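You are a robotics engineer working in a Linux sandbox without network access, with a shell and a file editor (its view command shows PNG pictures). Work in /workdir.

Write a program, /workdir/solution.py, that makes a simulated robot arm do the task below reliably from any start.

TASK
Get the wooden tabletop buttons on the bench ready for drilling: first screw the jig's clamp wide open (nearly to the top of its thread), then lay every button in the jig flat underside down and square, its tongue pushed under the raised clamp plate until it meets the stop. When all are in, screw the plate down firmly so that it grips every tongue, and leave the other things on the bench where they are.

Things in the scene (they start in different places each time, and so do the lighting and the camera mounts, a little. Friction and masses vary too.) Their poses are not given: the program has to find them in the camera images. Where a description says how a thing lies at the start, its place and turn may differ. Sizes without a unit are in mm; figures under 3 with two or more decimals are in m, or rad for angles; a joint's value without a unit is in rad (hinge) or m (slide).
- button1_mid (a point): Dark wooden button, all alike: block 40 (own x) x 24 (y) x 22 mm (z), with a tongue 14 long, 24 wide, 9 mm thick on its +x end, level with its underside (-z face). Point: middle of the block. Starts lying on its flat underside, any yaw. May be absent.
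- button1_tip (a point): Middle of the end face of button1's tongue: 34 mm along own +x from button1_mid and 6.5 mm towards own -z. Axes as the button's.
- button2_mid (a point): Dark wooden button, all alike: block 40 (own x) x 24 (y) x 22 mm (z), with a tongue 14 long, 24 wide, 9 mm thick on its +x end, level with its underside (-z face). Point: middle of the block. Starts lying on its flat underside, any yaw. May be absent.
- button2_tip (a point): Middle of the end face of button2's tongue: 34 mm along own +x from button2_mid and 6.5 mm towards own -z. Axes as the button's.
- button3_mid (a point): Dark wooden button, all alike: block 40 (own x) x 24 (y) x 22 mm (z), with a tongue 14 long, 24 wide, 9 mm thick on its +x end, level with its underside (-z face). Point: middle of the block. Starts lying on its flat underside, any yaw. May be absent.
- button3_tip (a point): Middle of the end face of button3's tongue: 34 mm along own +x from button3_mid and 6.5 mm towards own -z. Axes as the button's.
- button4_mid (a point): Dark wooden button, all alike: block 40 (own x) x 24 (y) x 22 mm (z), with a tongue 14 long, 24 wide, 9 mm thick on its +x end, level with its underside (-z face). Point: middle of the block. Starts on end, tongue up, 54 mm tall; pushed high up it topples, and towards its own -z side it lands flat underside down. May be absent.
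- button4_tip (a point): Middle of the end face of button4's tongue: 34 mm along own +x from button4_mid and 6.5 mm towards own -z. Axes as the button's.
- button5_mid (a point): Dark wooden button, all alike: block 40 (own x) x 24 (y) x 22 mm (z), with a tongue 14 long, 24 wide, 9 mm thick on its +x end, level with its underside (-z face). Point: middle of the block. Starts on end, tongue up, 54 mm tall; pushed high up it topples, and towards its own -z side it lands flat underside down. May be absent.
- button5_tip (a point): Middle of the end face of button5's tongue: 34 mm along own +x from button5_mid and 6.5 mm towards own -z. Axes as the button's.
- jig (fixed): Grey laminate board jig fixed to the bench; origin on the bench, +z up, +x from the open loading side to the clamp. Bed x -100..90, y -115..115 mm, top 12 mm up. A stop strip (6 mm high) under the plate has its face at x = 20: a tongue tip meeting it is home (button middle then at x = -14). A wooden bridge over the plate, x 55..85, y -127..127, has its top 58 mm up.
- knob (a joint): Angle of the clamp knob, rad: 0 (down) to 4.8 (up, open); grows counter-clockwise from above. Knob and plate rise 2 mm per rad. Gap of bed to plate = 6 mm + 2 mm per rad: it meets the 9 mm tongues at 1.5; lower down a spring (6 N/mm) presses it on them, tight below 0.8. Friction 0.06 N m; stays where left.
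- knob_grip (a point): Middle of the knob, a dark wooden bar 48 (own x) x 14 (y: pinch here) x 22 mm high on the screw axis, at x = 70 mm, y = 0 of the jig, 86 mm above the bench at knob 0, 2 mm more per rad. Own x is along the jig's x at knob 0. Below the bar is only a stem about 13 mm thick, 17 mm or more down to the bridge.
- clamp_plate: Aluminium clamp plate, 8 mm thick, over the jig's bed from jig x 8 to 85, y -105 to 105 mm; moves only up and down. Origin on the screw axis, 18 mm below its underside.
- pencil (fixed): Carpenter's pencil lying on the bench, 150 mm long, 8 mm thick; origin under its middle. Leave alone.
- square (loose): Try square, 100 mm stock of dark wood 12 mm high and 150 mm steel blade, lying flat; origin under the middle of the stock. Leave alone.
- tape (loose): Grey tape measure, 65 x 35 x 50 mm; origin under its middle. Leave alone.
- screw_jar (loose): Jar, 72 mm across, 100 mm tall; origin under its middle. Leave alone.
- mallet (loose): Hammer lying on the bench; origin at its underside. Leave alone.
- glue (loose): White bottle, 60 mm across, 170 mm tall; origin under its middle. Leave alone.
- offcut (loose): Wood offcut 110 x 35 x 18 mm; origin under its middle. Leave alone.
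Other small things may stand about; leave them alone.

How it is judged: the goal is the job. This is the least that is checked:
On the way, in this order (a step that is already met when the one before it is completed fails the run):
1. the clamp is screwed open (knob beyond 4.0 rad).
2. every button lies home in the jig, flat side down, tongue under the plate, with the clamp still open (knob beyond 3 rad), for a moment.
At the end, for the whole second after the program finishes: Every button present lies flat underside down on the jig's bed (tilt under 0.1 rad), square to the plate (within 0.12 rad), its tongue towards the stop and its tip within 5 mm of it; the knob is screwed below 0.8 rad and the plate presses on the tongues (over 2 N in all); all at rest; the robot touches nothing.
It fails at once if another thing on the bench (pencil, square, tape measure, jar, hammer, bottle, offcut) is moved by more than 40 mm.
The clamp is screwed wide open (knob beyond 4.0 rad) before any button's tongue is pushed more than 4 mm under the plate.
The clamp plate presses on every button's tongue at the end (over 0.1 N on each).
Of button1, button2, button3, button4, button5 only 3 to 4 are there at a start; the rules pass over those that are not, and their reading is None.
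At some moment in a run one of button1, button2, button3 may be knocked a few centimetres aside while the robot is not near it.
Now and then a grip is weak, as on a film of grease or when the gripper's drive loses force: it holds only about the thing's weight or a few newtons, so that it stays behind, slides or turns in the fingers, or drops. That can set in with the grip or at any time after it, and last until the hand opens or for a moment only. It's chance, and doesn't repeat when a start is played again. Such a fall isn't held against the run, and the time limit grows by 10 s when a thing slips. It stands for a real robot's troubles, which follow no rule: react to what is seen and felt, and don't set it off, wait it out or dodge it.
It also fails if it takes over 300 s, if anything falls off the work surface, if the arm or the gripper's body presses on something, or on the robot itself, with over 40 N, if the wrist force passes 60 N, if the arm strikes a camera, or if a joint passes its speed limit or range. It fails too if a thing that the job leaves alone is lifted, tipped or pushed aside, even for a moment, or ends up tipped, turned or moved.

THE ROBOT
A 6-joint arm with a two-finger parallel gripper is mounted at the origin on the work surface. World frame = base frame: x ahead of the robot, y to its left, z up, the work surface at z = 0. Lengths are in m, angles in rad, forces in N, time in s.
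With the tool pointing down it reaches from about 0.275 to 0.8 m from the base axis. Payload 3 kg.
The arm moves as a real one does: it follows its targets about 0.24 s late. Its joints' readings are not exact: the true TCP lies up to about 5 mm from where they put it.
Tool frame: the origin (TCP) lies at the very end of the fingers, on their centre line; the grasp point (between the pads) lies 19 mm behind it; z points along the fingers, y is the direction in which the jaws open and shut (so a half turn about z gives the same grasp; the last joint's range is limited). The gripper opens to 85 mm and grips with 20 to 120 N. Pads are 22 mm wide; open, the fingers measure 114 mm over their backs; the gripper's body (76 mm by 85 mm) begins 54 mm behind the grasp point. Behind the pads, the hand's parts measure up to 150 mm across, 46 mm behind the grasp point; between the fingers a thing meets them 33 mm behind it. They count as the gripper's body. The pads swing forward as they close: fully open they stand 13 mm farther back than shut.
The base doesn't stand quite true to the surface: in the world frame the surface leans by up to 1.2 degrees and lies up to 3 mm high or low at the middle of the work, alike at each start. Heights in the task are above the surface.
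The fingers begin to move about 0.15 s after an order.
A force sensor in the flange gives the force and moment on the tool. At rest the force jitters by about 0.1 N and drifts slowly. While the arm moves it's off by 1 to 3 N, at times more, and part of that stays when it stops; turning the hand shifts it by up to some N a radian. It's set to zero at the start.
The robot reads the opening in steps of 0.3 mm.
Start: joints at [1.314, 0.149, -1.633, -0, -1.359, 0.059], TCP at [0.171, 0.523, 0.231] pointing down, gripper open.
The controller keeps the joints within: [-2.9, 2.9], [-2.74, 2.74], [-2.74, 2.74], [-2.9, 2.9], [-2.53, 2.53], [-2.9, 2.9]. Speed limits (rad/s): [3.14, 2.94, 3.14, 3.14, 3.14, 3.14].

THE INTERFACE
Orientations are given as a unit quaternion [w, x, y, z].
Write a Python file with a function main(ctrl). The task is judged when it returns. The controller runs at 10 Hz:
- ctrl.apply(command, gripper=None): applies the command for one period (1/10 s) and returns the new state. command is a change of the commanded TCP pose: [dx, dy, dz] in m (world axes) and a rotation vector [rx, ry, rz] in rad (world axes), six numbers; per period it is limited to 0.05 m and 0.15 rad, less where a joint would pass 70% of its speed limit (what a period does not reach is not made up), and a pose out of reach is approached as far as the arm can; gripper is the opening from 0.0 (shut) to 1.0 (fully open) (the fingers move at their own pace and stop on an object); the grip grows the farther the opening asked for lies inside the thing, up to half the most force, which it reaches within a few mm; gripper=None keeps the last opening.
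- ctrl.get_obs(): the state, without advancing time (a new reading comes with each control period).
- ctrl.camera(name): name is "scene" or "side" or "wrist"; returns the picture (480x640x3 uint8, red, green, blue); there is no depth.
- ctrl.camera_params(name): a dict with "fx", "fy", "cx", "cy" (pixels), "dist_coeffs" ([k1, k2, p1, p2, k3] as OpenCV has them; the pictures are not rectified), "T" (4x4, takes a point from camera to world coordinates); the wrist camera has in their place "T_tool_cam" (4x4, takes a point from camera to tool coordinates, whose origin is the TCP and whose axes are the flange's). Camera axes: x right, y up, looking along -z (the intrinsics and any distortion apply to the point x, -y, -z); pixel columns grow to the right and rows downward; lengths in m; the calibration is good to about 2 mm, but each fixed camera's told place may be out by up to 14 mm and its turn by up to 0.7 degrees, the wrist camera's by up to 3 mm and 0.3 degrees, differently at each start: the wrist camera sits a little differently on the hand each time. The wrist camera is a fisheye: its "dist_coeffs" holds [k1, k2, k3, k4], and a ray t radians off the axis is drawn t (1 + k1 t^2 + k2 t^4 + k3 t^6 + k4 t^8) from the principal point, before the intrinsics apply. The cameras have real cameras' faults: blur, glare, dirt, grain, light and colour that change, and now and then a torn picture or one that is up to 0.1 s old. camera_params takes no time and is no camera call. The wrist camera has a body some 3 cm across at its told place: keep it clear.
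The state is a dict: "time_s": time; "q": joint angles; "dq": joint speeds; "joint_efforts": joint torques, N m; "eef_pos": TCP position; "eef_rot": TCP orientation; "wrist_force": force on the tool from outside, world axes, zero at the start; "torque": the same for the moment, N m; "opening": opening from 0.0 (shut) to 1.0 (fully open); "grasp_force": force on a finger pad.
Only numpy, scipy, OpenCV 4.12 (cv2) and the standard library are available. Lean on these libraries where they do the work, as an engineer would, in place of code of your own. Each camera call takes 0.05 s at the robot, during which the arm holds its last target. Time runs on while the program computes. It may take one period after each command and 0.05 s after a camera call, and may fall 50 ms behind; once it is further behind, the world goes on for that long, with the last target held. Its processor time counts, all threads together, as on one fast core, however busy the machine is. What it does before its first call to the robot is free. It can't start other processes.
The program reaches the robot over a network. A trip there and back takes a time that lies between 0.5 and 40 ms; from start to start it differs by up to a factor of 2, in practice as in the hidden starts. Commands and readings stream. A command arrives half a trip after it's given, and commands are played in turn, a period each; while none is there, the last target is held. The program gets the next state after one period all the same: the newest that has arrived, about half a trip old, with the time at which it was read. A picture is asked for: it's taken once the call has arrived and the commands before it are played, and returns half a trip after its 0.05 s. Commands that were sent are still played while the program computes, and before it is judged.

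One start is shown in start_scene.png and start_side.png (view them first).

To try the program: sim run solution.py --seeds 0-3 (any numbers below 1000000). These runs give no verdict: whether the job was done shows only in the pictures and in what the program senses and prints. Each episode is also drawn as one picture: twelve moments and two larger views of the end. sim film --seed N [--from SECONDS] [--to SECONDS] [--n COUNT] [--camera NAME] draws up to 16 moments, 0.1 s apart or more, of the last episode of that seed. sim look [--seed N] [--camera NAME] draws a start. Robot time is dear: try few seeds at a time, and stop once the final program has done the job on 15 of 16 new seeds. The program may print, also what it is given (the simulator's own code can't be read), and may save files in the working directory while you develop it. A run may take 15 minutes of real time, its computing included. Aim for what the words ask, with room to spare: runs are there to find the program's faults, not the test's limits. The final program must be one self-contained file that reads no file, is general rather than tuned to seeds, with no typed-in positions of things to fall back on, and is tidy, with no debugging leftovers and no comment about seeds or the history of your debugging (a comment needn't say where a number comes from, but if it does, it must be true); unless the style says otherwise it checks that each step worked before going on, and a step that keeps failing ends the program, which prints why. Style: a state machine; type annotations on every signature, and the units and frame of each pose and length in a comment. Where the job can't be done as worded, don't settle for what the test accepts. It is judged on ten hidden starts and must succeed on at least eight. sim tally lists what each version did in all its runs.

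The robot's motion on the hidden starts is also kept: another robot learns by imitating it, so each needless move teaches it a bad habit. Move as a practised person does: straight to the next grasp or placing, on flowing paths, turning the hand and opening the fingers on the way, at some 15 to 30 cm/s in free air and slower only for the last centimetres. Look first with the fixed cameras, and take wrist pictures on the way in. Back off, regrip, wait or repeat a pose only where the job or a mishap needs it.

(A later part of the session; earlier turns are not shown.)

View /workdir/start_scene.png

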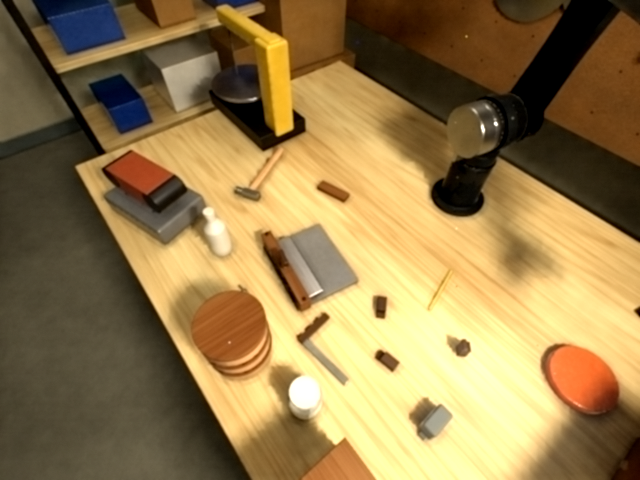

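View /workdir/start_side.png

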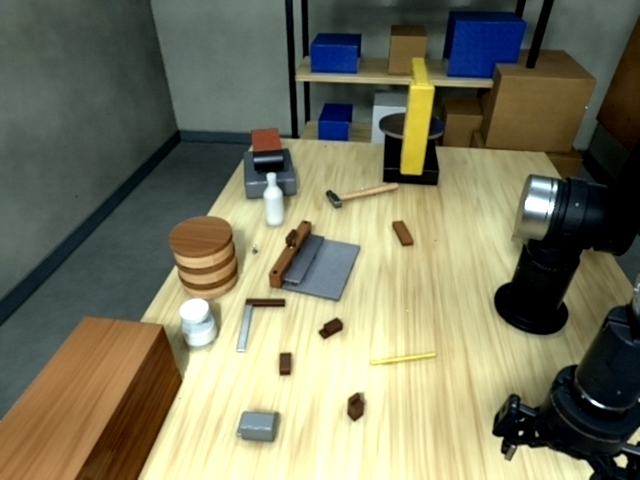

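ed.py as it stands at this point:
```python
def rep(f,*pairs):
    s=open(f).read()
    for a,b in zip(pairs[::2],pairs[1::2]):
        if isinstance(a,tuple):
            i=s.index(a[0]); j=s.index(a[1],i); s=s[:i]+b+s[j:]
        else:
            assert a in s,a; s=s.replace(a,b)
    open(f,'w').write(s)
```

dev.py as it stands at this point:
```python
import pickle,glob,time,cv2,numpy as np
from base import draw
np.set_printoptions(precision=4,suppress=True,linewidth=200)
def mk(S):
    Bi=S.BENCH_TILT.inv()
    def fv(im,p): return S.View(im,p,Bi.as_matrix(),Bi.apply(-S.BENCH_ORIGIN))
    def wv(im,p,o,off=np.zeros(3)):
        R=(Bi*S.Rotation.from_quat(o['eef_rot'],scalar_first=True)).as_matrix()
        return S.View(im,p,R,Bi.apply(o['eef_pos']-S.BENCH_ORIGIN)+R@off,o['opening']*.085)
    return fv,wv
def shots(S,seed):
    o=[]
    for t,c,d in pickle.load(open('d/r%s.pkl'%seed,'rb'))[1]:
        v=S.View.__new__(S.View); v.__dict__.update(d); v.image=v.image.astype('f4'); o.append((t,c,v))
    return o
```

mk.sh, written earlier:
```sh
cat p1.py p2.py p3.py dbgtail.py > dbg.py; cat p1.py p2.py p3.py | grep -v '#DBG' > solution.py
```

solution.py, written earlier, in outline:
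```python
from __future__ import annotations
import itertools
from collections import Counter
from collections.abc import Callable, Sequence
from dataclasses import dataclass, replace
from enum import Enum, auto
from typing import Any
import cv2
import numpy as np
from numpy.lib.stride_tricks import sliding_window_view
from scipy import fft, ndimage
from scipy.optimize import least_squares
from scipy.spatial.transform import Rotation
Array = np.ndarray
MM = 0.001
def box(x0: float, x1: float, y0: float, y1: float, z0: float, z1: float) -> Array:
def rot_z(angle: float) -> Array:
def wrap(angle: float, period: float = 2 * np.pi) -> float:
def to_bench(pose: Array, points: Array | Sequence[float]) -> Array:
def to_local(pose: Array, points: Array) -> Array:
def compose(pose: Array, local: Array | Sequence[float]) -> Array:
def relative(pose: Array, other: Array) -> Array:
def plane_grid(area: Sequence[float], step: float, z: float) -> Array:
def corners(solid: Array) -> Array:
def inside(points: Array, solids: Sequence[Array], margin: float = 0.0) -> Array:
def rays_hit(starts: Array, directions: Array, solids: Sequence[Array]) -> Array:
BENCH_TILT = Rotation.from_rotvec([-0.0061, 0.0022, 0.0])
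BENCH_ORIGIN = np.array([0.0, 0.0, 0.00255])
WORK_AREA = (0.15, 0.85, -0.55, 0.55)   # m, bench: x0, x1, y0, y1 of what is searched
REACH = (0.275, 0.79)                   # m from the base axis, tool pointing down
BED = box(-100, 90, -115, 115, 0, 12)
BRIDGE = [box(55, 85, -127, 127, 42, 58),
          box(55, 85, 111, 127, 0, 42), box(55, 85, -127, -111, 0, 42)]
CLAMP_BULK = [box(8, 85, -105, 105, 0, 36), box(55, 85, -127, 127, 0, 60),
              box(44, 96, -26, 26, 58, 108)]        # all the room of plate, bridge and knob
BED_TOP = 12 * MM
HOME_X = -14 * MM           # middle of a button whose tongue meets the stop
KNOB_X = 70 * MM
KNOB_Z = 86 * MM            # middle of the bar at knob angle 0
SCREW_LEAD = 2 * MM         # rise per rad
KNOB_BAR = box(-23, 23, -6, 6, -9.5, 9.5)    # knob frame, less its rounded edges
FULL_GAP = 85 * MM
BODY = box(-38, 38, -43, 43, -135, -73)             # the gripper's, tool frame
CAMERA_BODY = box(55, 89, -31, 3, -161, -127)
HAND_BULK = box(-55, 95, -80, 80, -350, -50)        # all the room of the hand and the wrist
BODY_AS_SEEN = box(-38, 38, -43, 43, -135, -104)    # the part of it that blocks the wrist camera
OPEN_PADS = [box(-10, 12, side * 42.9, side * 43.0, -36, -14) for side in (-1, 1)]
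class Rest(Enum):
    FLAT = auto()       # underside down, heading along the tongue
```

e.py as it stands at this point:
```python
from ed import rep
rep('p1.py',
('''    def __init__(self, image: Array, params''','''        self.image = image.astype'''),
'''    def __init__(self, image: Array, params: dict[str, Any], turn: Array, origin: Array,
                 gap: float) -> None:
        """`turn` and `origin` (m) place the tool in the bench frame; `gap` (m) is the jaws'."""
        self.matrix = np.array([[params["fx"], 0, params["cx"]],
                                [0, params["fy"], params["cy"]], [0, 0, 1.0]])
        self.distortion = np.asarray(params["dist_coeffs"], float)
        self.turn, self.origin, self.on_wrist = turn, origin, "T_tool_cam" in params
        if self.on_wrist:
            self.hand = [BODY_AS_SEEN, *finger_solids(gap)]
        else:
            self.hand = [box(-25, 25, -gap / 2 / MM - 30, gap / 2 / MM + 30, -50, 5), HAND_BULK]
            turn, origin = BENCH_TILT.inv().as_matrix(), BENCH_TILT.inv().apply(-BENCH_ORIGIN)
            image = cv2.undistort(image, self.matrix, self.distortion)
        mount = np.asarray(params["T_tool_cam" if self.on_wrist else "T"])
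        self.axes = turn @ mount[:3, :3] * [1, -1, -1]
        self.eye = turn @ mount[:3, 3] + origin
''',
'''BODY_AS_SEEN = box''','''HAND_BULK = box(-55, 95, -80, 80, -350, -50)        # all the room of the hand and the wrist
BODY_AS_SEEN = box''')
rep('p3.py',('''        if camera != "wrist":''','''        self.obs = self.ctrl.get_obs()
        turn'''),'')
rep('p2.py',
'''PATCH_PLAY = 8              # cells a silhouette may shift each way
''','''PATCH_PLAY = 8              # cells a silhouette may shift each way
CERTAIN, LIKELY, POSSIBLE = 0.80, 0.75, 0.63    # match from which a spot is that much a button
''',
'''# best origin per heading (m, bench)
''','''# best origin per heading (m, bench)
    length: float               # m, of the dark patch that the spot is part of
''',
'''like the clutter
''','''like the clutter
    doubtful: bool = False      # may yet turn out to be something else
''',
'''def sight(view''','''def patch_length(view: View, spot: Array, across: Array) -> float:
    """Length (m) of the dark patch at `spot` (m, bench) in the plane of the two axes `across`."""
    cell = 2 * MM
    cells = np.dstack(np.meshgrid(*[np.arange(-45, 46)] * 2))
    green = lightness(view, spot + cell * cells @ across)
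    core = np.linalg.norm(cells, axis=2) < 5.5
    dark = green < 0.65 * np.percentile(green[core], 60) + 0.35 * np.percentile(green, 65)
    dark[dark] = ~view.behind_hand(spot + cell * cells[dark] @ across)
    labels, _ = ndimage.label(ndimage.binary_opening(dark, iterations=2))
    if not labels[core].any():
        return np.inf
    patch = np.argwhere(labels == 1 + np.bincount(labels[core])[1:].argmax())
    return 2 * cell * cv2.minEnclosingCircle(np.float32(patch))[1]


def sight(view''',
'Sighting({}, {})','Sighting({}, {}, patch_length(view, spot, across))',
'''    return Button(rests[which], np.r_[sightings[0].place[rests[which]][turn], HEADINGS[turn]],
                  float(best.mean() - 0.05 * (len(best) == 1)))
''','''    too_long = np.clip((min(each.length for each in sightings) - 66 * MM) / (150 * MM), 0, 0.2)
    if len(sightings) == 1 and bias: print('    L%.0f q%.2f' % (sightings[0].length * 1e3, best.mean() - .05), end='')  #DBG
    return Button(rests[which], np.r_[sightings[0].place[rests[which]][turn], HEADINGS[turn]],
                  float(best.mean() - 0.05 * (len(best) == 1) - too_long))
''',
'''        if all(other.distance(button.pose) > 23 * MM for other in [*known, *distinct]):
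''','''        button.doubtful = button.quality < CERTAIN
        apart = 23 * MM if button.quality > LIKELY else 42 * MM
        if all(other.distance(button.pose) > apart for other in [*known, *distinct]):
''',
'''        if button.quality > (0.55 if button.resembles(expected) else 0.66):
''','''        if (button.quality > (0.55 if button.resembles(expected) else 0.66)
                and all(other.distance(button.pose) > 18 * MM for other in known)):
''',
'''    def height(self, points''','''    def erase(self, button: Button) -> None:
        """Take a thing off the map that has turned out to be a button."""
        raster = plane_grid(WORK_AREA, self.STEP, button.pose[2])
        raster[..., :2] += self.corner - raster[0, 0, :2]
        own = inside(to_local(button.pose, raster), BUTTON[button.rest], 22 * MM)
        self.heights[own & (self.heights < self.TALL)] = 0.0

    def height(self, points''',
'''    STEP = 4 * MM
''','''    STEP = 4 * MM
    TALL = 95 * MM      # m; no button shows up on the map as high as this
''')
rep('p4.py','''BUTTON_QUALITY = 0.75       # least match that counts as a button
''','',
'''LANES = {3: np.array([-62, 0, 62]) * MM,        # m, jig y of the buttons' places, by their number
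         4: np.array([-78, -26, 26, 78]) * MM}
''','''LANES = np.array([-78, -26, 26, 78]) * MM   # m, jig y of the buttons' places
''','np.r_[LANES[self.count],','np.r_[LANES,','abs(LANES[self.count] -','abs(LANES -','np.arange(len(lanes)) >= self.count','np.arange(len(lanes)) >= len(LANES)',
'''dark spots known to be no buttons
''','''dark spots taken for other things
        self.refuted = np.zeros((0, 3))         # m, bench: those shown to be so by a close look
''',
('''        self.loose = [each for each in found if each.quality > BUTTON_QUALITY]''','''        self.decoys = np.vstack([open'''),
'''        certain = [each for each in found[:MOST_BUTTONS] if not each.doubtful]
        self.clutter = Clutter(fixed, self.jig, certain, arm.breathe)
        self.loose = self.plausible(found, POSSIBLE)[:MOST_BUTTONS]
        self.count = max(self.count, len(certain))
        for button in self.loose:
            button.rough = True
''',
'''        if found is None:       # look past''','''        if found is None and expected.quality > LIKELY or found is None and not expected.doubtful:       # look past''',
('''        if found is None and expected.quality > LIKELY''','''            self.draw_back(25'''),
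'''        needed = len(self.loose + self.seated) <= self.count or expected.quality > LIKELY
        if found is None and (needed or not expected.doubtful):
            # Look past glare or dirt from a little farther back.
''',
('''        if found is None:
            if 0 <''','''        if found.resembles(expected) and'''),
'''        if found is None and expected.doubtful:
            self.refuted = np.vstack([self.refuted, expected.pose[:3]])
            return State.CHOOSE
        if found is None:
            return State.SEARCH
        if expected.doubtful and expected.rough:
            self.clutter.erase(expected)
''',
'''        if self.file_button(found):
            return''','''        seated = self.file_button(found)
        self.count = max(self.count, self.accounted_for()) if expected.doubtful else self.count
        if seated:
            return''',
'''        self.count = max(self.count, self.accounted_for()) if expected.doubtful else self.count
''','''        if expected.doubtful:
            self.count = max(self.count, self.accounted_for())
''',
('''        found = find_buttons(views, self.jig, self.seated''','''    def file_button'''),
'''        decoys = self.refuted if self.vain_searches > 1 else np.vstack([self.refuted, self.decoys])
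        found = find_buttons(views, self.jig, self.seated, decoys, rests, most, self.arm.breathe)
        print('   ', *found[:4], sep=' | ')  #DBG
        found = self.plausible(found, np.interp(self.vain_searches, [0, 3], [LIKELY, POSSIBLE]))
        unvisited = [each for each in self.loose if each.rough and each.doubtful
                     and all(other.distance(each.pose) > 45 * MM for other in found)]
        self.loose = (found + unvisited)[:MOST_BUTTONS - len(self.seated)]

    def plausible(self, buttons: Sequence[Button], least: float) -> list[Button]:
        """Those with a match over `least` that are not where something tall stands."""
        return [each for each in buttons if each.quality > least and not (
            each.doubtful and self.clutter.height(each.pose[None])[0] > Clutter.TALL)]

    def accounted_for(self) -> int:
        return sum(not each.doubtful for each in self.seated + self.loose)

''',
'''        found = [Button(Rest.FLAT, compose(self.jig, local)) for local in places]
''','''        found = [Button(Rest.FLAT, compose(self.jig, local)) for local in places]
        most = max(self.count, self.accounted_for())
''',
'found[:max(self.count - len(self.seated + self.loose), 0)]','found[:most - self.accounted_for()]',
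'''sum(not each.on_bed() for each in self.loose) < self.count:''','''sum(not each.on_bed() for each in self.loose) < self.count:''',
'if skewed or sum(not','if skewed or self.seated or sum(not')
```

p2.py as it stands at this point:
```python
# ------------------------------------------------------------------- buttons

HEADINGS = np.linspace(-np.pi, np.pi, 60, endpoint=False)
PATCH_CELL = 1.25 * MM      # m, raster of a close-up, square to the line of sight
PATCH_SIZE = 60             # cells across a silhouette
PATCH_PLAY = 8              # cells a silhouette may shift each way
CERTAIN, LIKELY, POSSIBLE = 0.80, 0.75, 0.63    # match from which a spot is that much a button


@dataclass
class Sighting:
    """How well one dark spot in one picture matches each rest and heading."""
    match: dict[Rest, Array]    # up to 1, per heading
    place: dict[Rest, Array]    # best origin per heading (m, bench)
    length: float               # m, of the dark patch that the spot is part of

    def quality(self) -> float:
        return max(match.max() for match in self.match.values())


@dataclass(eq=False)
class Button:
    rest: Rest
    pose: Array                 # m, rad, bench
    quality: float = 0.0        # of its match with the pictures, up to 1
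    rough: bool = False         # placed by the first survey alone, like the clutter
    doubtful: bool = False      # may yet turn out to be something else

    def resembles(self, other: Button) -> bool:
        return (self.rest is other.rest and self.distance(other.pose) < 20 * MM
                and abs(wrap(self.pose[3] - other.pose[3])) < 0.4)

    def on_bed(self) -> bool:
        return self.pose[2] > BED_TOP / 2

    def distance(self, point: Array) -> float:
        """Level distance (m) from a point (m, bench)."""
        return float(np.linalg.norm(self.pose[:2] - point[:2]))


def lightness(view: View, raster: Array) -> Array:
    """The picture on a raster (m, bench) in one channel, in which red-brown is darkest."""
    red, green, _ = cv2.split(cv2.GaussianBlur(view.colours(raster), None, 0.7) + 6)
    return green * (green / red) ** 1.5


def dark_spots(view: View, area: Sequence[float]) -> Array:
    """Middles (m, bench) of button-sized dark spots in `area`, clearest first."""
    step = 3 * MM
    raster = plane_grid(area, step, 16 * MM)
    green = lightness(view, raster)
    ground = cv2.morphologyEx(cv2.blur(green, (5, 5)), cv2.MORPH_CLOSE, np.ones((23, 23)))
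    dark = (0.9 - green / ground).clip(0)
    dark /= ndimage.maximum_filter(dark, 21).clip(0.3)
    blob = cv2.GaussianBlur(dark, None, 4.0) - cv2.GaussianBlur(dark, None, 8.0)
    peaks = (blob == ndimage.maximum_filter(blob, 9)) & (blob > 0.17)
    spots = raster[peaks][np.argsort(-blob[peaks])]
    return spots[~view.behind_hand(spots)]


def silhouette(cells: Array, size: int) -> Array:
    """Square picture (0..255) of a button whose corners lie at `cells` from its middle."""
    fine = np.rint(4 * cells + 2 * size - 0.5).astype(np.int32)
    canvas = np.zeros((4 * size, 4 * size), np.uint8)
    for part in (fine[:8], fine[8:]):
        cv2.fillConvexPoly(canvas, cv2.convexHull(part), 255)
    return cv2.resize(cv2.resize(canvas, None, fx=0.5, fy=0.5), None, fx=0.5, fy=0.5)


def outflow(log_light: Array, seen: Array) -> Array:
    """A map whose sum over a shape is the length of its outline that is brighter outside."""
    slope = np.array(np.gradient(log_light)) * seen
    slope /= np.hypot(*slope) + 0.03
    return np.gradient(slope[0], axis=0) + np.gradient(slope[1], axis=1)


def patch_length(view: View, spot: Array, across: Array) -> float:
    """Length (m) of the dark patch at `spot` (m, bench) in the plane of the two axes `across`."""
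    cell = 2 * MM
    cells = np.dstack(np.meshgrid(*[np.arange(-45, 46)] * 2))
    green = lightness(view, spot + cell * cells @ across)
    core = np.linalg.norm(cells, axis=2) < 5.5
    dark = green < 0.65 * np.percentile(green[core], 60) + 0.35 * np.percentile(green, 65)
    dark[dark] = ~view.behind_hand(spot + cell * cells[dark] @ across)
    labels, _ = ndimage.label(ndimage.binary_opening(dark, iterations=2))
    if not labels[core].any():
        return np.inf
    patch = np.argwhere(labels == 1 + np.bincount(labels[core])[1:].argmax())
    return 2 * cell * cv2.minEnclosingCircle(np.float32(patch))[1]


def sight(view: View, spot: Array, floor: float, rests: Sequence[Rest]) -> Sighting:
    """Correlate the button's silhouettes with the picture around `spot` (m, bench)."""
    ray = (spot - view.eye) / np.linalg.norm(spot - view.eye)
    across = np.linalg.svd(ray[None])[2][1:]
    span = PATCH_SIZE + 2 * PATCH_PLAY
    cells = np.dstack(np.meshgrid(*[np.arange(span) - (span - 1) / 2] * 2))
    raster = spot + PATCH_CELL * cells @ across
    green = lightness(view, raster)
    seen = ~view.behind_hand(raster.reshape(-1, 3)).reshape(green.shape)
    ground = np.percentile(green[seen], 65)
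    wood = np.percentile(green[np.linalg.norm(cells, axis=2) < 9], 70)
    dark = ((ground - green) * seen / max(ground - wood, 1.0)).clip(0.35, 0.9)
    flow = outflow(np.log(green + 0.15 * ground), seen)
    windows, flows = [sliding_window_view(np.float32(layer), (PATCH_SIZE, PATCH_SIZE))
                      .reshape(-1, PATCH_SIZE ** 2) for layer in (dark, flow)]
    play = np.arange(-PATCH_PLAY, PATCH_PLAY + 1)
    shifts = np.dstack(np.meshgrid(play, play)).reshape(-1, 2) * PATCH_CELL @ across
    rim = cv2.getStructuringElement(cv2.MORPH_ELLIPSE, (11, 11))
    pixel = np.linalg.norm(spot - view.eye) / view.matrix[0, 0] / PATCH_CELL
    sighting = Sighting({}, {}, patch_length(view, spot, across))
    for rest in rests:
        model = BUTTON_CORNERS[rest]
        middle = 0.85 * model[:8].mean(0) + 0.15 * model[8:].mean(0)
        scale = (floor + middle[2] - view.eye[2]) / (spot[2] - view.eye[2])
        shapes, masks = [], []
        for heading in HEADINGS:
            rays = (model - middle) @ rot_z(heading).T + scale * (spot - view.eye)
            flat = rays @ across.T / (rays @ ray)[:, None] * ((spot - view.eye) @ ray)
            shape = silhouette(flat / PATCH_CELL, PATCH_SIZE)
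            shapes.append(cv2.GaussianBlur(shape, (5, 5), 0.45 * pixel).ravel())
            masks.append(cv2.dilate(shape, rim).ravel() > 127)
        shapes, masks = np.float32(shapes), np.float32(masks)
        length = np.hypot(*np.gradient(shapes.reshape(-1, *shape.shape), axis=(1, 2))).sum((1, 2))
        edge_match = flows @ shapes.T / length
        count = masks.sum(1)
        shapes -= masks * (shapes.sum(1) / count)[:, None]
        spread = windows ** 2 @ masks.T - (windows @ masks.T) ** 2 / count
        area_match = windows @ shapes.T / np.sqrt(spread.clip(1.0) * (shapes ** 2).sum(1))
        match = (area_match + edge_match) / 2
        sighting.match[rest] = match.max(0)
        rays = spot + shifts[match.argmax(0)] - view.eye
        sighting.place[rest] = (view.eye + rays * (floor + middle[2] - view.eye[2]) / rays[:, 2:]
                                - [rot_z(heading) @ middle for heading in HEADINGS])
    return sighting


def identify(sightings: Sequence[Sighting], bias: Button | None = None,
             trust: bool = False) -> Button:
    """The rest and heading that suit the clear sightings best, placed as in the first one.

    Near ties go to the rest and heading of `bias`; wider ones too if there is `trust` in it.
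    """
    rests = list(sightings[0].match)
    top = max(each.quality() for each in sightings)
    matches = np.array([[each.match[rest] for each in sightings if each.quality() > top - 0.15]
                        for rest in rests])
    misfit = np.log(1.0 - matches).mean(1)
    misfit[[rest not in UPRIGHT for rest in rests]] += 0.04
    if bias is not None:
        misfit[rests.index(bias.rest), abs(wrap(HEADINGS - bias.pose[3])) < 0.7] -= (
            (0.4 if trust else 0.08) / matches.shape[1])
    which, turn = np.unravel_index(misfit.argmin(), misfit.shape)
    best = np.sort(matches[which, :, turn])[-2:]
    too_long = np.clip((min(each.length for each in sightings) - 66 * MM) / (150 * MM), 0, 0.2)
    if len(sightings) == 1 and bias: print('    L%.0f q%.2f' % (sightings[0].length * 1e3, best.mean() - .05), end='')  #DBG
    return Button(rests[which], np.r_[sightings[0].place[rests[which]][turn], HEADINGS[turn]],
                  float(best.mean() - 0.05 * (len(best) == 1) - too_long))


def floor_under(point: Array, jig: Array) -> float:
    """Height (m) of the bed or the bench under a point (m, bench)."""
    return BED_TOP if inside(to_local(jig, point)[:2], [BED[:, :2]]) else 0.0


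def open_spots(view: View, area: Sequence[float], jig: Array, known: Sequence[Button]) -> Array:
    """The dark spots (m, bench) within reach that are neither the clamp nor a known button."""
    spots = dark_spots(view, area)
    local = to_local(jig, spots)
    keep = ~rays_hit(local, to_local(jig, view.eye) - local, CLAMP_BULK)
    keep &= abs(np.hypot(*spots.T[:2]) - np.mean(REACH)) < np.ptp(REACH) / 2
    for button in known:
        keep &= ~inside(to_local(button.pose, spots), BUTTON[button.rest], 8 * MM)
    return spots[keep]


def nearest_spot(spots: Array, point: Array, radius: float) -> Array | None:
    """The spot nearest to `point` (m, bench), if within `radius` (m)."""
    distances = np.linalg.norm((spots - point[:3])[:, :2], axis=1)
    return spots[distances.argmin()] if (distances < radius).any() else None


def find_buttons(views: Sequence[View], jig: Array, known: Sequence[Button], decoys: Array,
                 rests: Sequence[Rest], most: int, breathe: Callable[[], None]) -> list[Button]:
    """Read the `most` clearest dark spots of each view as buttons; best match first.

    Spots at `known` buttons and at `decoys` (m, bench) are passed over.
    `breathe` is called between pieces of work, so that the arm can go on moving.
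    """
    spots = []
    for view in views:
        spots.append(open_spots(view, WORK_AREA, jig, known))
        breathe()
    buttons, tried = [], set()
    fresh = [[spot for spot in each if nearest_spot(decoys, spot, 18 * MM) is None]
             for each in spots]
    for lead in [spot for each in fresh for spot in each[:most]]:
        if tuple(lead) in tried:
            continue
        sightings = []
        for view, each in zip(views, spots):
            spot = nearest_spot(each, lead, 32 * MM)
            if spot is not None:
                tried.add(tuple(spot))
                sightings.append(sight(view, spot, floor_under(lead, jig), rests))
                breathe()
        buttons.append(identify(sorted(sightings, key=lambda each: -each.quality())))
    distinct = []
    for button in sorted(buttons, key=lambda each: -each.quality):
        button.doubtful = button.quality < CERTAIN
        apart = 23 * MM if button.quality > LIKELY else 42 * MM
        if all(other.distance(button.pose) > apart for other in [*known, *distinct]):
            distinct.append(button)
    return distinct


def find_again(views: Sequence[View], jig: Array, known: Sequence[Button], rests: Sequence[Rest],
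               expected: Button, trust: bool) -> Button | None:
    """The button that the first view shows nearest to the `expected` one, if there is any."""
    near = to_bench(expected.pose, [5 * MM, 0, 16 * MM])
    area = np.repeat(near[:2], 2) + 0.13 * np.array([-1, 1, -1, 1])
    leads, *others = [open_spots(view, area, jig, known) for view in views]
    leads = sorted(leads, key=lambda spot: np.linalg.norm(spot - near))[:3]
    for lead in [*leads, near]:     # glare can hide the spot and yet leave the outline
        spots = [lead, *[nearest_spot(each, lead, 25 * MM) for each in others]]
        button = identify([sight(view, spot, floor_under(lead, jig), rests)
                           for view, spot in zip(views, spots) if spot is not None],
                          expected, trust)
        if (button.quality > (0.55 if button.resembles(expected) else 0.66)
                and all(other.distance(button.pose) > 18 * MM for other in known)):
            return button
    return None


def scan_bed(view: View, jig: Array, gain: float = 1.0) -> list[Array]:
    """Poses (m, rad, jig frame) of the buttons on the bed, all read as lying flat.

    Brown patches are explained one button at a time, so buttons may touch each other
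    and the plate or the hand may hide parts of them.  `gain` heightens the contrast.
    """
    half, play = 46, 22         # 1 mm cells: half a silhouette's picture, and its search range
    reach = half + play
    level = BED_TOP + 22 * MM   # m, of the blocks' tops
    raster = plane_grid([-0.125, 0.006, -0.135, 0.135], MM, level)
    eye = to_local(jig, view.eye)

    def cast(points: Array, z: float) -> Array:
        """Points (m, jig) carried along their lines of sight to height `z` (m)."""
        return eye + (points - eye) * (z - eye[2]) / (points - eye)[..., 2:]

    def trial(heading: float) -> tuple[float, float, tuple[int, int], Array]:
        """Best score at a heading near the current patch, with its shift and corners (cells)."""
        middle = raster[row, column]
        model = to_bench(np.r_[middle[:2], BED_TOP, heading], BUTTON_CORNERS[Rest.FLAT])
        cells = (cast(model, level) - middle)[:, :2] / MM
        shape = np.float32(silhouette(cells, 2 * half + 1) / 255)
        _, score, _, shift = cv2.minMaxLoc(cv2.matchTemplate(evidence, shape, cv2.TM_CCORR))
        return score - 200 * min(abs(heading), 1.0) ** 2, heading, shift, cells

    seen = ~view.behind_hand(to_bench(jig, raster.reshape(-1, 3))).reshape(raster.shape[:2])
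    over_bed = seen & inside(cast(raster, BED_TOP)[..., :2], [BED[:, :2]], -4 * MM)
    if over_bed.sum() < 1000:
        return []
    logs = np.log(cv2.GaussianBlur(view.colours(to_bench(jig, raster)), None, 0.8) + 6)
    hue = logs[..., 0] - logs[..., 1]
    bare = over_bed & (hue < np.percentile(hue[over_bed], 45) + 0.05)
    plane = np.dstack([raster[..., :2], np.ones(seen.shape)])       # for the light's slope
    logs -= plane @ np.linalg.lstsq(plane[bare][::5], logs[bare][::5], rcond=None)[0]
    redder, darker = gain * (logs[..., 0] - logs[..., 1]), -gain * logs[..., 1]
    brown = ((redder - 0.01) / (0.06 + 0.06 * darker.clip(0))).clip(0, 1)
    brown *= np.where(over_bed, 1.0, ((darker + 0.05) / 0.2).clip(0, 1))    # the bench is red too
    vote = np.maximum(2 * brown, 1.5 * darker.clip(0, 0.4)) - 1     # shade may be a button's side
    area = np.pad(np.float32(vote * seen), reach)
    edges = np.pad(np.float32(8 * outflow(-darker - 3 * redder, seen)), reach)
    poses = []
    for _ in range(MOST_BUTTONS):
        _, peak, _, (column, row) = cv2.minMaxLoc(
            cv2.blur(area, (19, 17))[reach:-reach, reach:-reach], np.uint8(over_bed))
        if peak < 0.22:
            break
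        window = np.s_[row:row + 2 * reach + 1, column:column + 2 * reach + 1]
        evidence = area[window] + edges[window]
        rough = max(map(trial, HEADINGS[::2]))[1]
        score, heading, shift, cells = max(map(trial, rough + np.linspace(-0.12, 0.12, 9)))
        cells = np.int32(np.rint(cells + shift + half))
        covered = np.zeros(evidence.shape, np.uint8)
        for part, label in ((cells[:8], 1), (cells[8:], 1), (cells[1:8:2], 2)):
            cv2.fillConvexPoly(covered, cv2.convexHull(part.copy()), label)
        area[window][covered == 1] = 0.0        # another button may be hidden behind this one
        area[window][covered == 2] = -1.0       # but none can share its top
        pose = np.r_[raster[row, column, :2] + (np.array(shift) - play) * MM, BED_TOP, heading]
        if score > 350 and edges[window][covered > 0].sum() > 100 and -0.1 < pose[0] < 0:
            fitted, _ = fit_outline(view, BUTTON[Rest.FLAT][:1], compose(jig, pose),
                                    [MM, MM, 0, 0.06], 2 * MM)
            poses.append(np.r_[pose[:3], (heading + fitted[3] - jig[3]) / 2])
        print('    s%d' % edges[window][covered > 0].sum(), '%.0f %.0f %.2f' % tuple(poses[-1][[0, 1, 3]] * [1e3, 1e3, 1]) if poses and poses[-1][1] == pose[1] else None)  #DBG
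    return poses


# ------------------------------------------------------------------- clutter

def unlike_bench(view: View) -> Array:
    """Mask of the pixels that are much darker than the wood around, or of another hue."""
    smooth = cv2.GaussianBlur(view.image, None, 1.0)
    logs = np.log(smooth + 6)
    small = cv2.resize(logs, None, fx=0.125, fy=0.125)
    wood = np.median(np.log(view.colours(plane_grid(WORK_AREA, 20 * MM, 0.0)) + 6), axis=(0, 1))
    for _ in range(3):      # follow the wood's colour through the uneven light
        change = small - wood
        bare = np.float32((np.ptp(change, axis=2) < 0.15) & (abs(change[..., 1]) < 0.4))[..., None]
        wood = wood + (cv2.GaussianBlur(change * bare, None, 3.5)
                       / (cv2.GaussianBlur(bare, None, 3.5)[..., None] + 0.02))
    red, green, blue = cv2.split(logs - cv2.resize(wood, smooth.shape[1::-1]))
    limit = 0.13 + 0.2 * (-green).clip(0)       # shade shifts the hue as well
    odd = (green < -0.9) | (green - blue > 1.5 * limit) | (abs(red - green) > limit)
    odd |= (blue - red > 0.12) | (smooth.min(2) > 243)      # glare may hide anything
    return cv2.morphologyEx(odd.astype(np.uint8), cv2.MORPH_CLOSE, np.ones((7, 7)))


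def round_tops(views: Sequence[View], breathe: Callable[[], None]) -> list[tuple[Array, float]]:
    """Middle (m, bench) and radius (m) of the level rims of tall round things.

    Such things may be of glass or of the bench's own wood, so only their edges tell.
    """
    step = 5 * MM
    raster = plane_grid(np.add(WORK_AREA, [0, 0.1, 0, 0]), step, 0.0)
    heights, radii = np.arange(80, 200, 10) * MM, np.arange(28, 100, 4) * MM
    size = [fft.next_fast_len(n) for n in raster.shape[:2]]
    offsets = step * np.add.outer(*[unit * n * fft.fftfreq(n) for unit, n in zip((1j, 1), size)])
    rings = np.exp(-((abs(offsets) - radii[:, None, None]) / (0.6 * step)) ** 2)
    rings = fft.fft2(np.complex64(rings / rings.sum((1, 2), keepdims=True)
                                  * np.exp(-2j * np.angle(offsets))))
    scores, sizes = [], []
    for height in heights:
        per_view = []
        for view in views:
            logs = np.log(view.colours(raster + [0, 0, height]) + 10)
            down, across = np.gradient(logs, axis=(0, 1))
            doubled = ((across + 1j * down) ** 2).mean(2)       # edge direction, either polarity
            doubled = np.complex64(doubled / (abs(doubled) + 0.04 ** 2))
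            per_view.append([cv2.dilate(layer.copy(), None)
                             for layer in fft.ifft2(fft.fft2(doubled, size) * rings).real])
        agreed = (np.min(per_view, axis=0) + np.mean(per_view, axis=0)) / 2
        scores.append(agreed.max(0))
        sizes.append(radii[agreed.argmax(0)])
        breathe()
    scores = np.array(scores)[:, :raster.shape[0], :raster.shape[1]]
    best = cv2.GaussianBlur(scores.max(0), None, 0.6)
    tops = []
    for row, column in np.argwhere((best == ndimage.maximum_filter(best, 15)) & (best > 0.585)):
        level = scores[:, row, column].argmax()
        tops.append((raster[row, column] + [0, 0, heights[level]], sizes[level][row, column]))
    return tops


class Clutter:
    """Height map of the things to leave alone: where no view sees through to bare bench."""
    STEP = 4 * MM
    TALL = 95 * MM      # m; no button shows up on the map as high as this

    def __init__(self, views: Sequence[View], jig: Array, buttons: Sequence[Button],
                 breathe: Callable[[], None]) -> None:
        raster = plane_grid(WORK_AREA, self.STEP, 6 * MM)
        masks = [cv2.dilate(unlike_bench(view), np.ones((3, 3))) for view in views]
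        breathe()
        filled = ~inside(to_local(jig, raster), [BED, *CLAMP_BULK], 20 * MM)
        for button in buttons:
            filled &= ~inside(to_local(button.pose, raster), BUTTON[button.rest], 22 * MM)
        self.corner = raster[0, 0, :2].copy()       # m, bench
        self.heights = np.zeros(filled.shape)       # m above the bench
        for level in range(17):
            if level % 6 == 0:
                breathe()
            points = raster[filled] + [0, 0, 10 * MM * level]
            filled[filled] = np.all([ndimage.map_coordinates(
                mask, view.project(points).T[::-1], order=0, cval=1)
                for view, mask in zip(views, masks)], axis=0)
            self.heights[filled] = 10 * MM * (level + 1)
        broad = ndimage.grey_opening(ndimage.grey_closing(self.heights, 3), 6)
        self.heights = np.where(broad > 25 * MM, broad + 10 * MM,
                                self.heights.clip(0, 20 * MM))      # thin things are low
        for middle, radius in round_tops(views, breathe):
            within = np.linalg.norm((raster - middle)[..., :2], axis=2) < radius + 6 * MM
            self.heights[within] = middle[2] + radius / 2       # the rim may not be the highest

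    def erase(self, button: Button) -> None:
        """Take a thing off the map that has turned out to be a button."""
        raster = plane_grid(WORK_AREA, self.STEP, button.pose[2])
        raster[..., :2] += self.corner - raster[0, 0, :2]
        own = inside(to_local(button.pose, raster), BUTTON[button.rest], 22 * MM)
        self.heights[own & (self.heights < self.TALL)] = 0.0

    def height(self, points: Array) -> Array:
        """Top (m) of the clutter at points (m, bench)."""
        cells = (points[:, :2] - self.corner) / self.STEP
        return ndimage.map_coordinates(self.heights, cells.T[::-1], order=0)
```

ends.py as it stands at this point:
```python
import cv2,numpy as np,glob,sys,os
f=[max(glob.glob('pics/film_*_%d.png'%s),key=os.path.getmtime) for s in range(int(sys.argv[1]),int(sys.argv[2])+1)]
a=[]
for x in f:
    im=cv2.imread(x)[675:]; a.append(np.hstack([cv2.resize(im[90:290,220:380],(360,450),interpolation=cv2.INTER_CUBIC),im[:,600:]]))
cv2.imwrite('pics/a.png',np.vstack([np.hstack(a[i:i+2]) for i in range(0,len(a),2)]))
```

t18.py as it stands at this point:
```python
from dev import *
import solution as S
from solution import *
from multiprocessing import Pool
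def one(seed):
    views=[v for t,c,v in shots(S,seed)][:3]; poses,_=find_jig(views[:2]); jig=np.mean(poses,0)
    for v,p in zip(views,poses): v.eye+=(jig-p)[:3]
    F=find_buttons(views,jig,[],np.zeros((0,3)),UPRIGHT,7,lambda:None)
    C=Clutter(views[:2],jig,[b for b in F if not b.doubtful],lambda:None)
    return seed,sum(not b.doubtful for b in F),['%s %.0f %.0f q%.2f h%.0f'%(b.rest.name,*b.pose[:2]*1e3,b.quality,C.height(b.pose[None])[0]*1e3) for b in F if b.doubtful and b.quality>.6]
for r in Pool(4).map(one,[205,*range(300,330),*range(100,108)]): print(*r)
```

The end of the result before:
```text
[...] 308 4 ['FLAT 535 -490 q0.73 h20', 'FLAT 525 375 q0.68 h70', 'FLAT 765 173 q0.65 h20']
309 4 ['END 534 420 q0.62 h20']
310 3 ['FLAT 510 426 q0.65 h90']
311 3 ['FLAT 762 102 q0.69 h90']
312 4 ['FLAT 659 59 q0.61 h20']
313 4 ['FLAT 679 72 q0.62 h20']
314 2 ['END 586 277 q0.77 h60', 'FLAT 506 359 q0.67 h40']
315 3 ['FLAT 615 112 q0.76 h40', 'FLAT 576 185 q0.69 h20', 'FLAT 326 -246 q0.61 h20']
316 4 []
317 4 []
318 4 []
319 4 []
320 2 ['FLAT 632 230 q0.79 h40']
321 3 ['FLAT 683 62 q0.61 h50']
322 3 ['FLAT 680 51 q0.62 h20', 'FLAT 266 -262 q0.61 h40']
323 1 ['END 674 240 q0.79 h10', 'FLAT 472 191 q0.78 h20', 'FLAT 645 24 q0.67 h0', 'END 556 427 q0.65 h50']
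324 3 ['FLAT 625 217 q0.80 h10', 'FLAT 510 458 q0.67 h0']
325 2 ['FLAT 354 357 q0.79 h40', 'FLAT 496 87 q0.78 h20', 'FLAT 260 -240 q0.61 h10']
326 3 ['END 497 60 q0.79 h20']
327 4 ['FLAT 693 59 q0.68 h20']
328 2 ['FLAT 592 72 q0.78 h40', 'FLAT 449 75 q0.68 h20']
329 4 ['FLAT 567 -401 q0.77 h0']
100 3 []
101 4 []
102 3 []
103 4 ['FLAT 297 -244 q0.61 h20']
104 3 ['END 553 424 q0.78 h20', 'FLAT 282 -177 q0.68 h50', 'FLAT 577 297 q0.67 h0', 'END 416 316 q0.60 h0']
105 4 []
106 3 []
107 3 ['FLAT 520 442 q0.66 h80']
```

```bash
cd /workdir && cat > e.py <<'E'
from ed import rep
rep('p2.py',
('''    too_long = np.clip((min(''','''def floor_under'''),'''    return Button(rests[which], np.r_[sightings[0].place[rests[which]][turn], HEADINGS[turn]],
                  float(best.mean() - 0.05 * (len(best) == 1)))


''',
'''    length: float               # m, of the dark patch that the spot is part of
''','','Sighting({}, {}, patch_length(view, spot, across))','Sighting({}, {})',
('def patch_length','    core = np.linalg'),'''def patch_length(view: View, spot: Array) -> float:
    """Length (m), across the line of sight, of the dark patch at `spot` (m, bench)."""
    cell = 2 * MM
    cells = np.dstack(np.meshgrid(*[np.arange(-45, 46)] * 2))
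    raster = spot + cell * cells @ np.linalg.svd((spot - view.eye)[None])[2][1:]
    green = lightness(view, raster)
''','~view.behind_hand(spot + cell * cells[dark] @ across)','~view.behind_hand(raster[dark])',
'''                sightings.append(sight(view, spot, floor_under(lead, jig), rests))
''','''                sightings.append(sight(view, spot, floor_under(lead, jig), rests))
                too_long = np.interp(patch_length(view, spot), [68 * MM, 88 * MM], [0, 0.14])
                for match in sightings[-1].match.values():
                    match -= too_long
''')
E
python3 e.py; sh mk.sh; OMP_NUM_THREADS=1 python3 t18.py | grep -v '\[\]'
cat > t19.py <<'E'
from dev import *
import solution as S
from solution import *
from multiprocessing import Pool
def one(seed):
    o=[]
    for t,c,v in shots(S,seed):
        if c!='wrist' or t<10 or v.origin[2]<.05: continue
        m=(v.origin+v.eye)/2
        for s in dark_spots(v,np.repeat(m[:2],2)+.2*np.array([-1,1,-1,1])):
            if np.linalg.norm((s-m)[:2])>.15: continue
            b=identify([sight(v,s,0,UPRIGHT)])
            if b.quality<.52: continue
            p,sup=fit_outline(v,BUTTON[b.rest],b.pose,[3*MM,3*MM,0,.12],1.5*MM)
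            col=np.log(np.median(v.colours(plane_grid([-.008,.008,-.008,.008],.002,.018)+p[:3]),axis=(0,1))+6)-np.log(np.percentile(v.colours(plane_grid([-.08,.08,-.08,.08],.008,0)+p[:3]),65,axis=(0,1))+6)
            im=cv2.resize(cv2.getRectSubPix(v.image.astype('u1'),(90,90),tuple(v.project(s[None])[0])),(100,100))
            L=patch_length(v,p[:3]+[0,0,.016])*1e3
            cv2.putText(im,'q%.0f s%.0f'%(b.quality*100,sup*100),(2,12),0,.45,(0,0,255),1);cv2.putText(im,'L%.0f r%.0f'%(L,(col[0]-col[1])*100),(2,96),0,.45,(0,0,255),1)
            if v.colours(plane_grid([-.05,.05,-.05,.05],.01,0)+s).reshape(-1,3).__matmul__([1,0,-1]).mean()>25: o.append((b.quality,im))
    return o
T=sum(Pool(4).map(one,['205a',*range(100,108),0,1,4,5,6,8,9,10,11]),[])
T=[t[1] for t in sorted(T,key=lambda t:-t[0])][-160:]
while len(T)%16:T.append(T[0]*0)
cv2.imwrite('pics/a.png',np.vstack([np.hstack(T[i:i+16]) for i in range(0,len(T),16)])[...,::-1])
E
OMP_NUM_THREADS=1 python3 t19.py || { sed -i 's/,8,9,10/,8,10/' t19.py; OMP_NUM_THREADS=1 python3 t19.py; }
```

View /workdir/pics/a.png

```text
205 2 ['END 563 400 q0.67 h20', 'END 616 82 q0.61 h40']
301 4 ['END 550 438 q0.67 h60']
302 2 ['END 510 151 q0.79 h40', 'END 509 81 q0.75 h40']
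305 4 ['FLAT 506 420 q0.66 h70']
306 4 ['FLAT 523 376 q0.68 h60']
307 4 ['FLAT 574 411 q0.64 h60']
308 4 ['FLAT 535 -490 q0.73 h20', 'FLAT 525 375 q0.68 h70', 'END 760 182 q0.63 h0']
309 4 ['END 534 420 q0.62 h20']
310 3 ['FLAT 501 444 q0.61 h80']
311 3 ['FLAT 566 440 q0.65 h80']
314 2 ['END 586 277 q0.77 h60', 'FLAT 506 359 q0.68 h40']
315 3 ['FLAT 615 112 q0.76 h40']
316 4 ['END 496 419 q0.60 h60']
318 4 ['FLAT 523 379 q0.64 h60']
320 2 ['FLAT 640 233 q0.77 h40']
323 1 ['END 674 240 q0.79 h10', 'FLAT 472 191 q0.78 h20', 'END 555 428 q0.62 h50']
324 3 ['FLAT 625 217 q0.80 h10', 'FLAT 510 458 q0.67 h0']
325 2 ['FLAT 354 357 q0.79 h40', 'FLAT 496 87 q0.76 h20', 'FLAT 563 456 q0.67 h110']
326 3 ['END 497 60 q0.80 h20']
328 2 ['FLAT 592 72 q0.78 h40', 'FLAT 449 75 q0.68 h20']
329 4 ['FLAT 567 -401 q0.77 h0']
104 3 ['END 553 424 q0.78 h20', 'FLAT 577 297 q0.67 h0']
107 3 ['FLAT 520 442 q0.67 h80']
```

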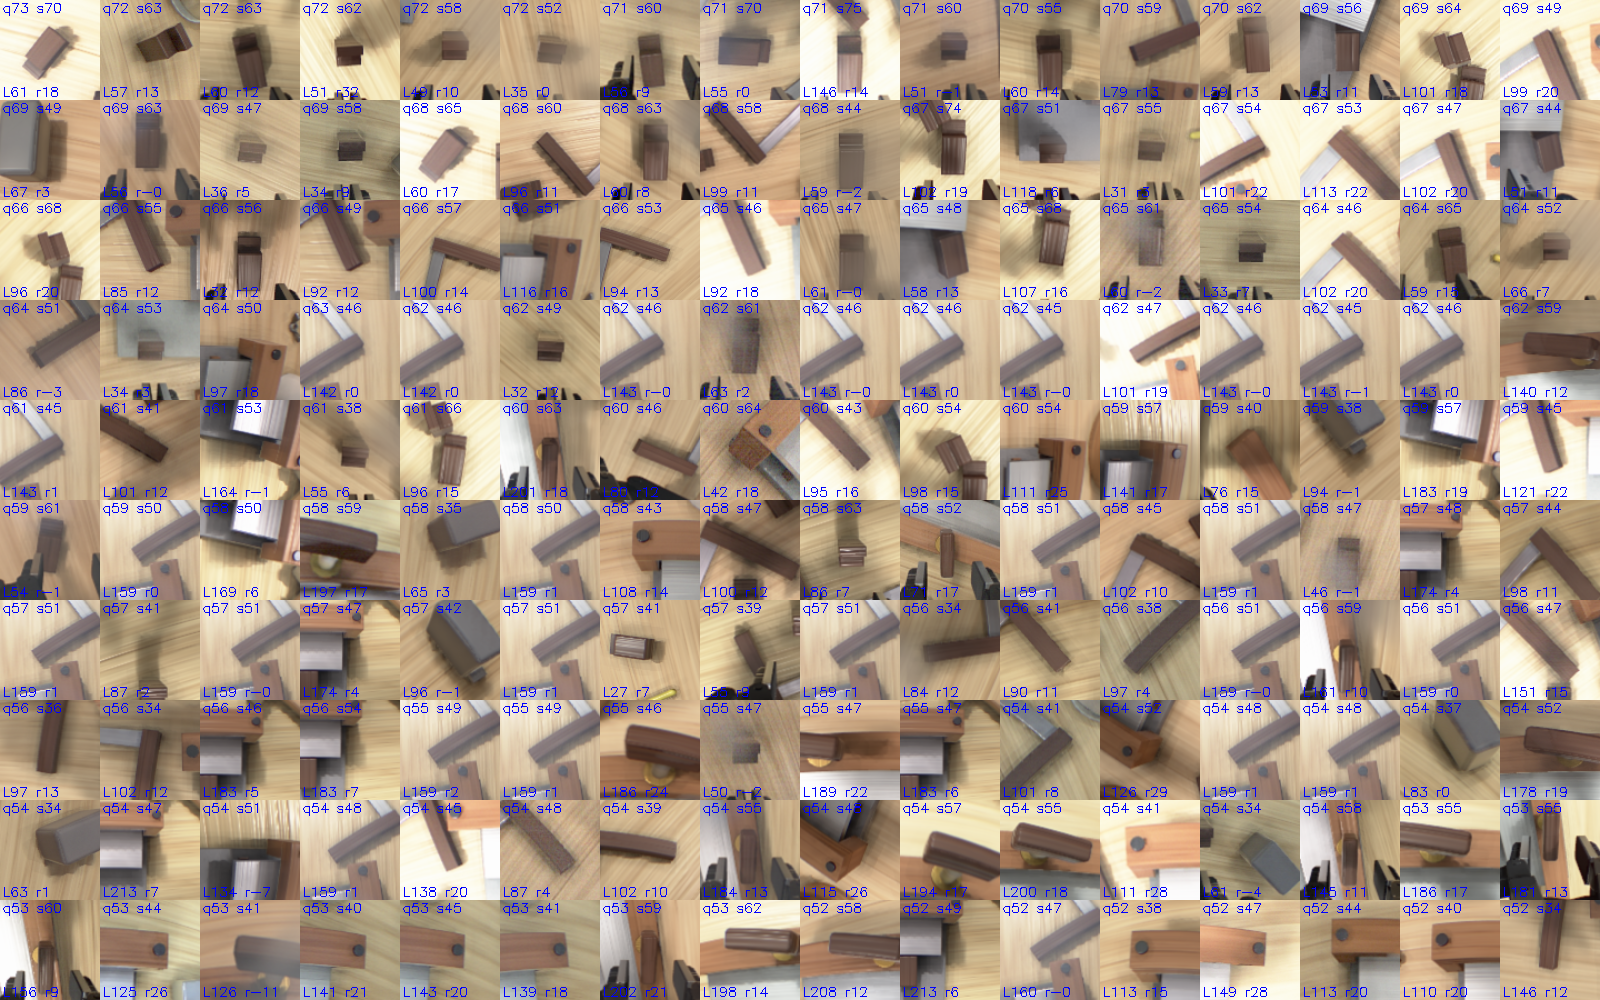

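```bash
cd /workdir && sed -i 's/\[68 \* MM, 88 \* MM\]/[73 * MM, 88 * MM]/' p2.py; sh mk.sh; sed -i 's/\]\[:3\]; poses/][:2]; poses/' t18.py; OMP_NUM_THREADS=1 python3 t18.py | tr '\n' ';'
```

```text
205 2 ['END 616 82 q0.69 h40'];300 4 [];301 4 [];302 2 ['END 510 151 q0.79 h40', 'END 509 81 q0.75 h40'];303 4 [];304 4 [];305 4 ['FLAT 506 420 q0.68 h70'];306 4 ['FLAT 558 368 q0.62 h60'];307 4 ['FLAT 561 405 q0.70 h60'];308 4 ['FLAT 535 -490 q0.73 h20'];309 4 [];310 3 [];311 3 ['FLAT 566 440 q0.69 h80'];312 4 [];313 4 [];314 2 ['END 586 277 q0.77 h60', 'FLAT 506 359 q0.70 h40'];315 3 ['FLAT 615 112 q0.76 h40'];316 4 [];317 4 [];318 4 [];319 4 [];320 2 ['FLAT 637 223 q0.72 h40'];321 3 [];322 3 [];323 1 ['END 674 240 q0.79 h10', 'FLAT 472 191 q0.78 h20'];324 3 ['FLAT 625 217 q0.80 h10', 'FLAT 510 458 q0.69 h0'];325 2 ['FLAT 354 357 q0.79 h40', 'FLAT 496 87 q0.78 h20', 'FLAT 563 456 q0.69 h110'];326 3 ['END 497 60 q0.80 h20'];327 4 [];328 1 ['FLAT 630 171 q0.79 h20', 'FLAT 592 72 q0.78 h40', 'FLAT 449 75 q0.68 h20'];329 4 ['FLAT 567 -401 q0.77 h0', 'END 620 400 q0.62 h0'];100 3 ['END 302 -258 q0.62 h0'];101 4 [];102 3 [];103 4 ['END 298 -230 q0.65 h20'];104 3 ['END 553 423 q0.78 h20'];105 4 [];106 3 [];107 3 ['FLAT 520 442 q0.69 h80'];
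```

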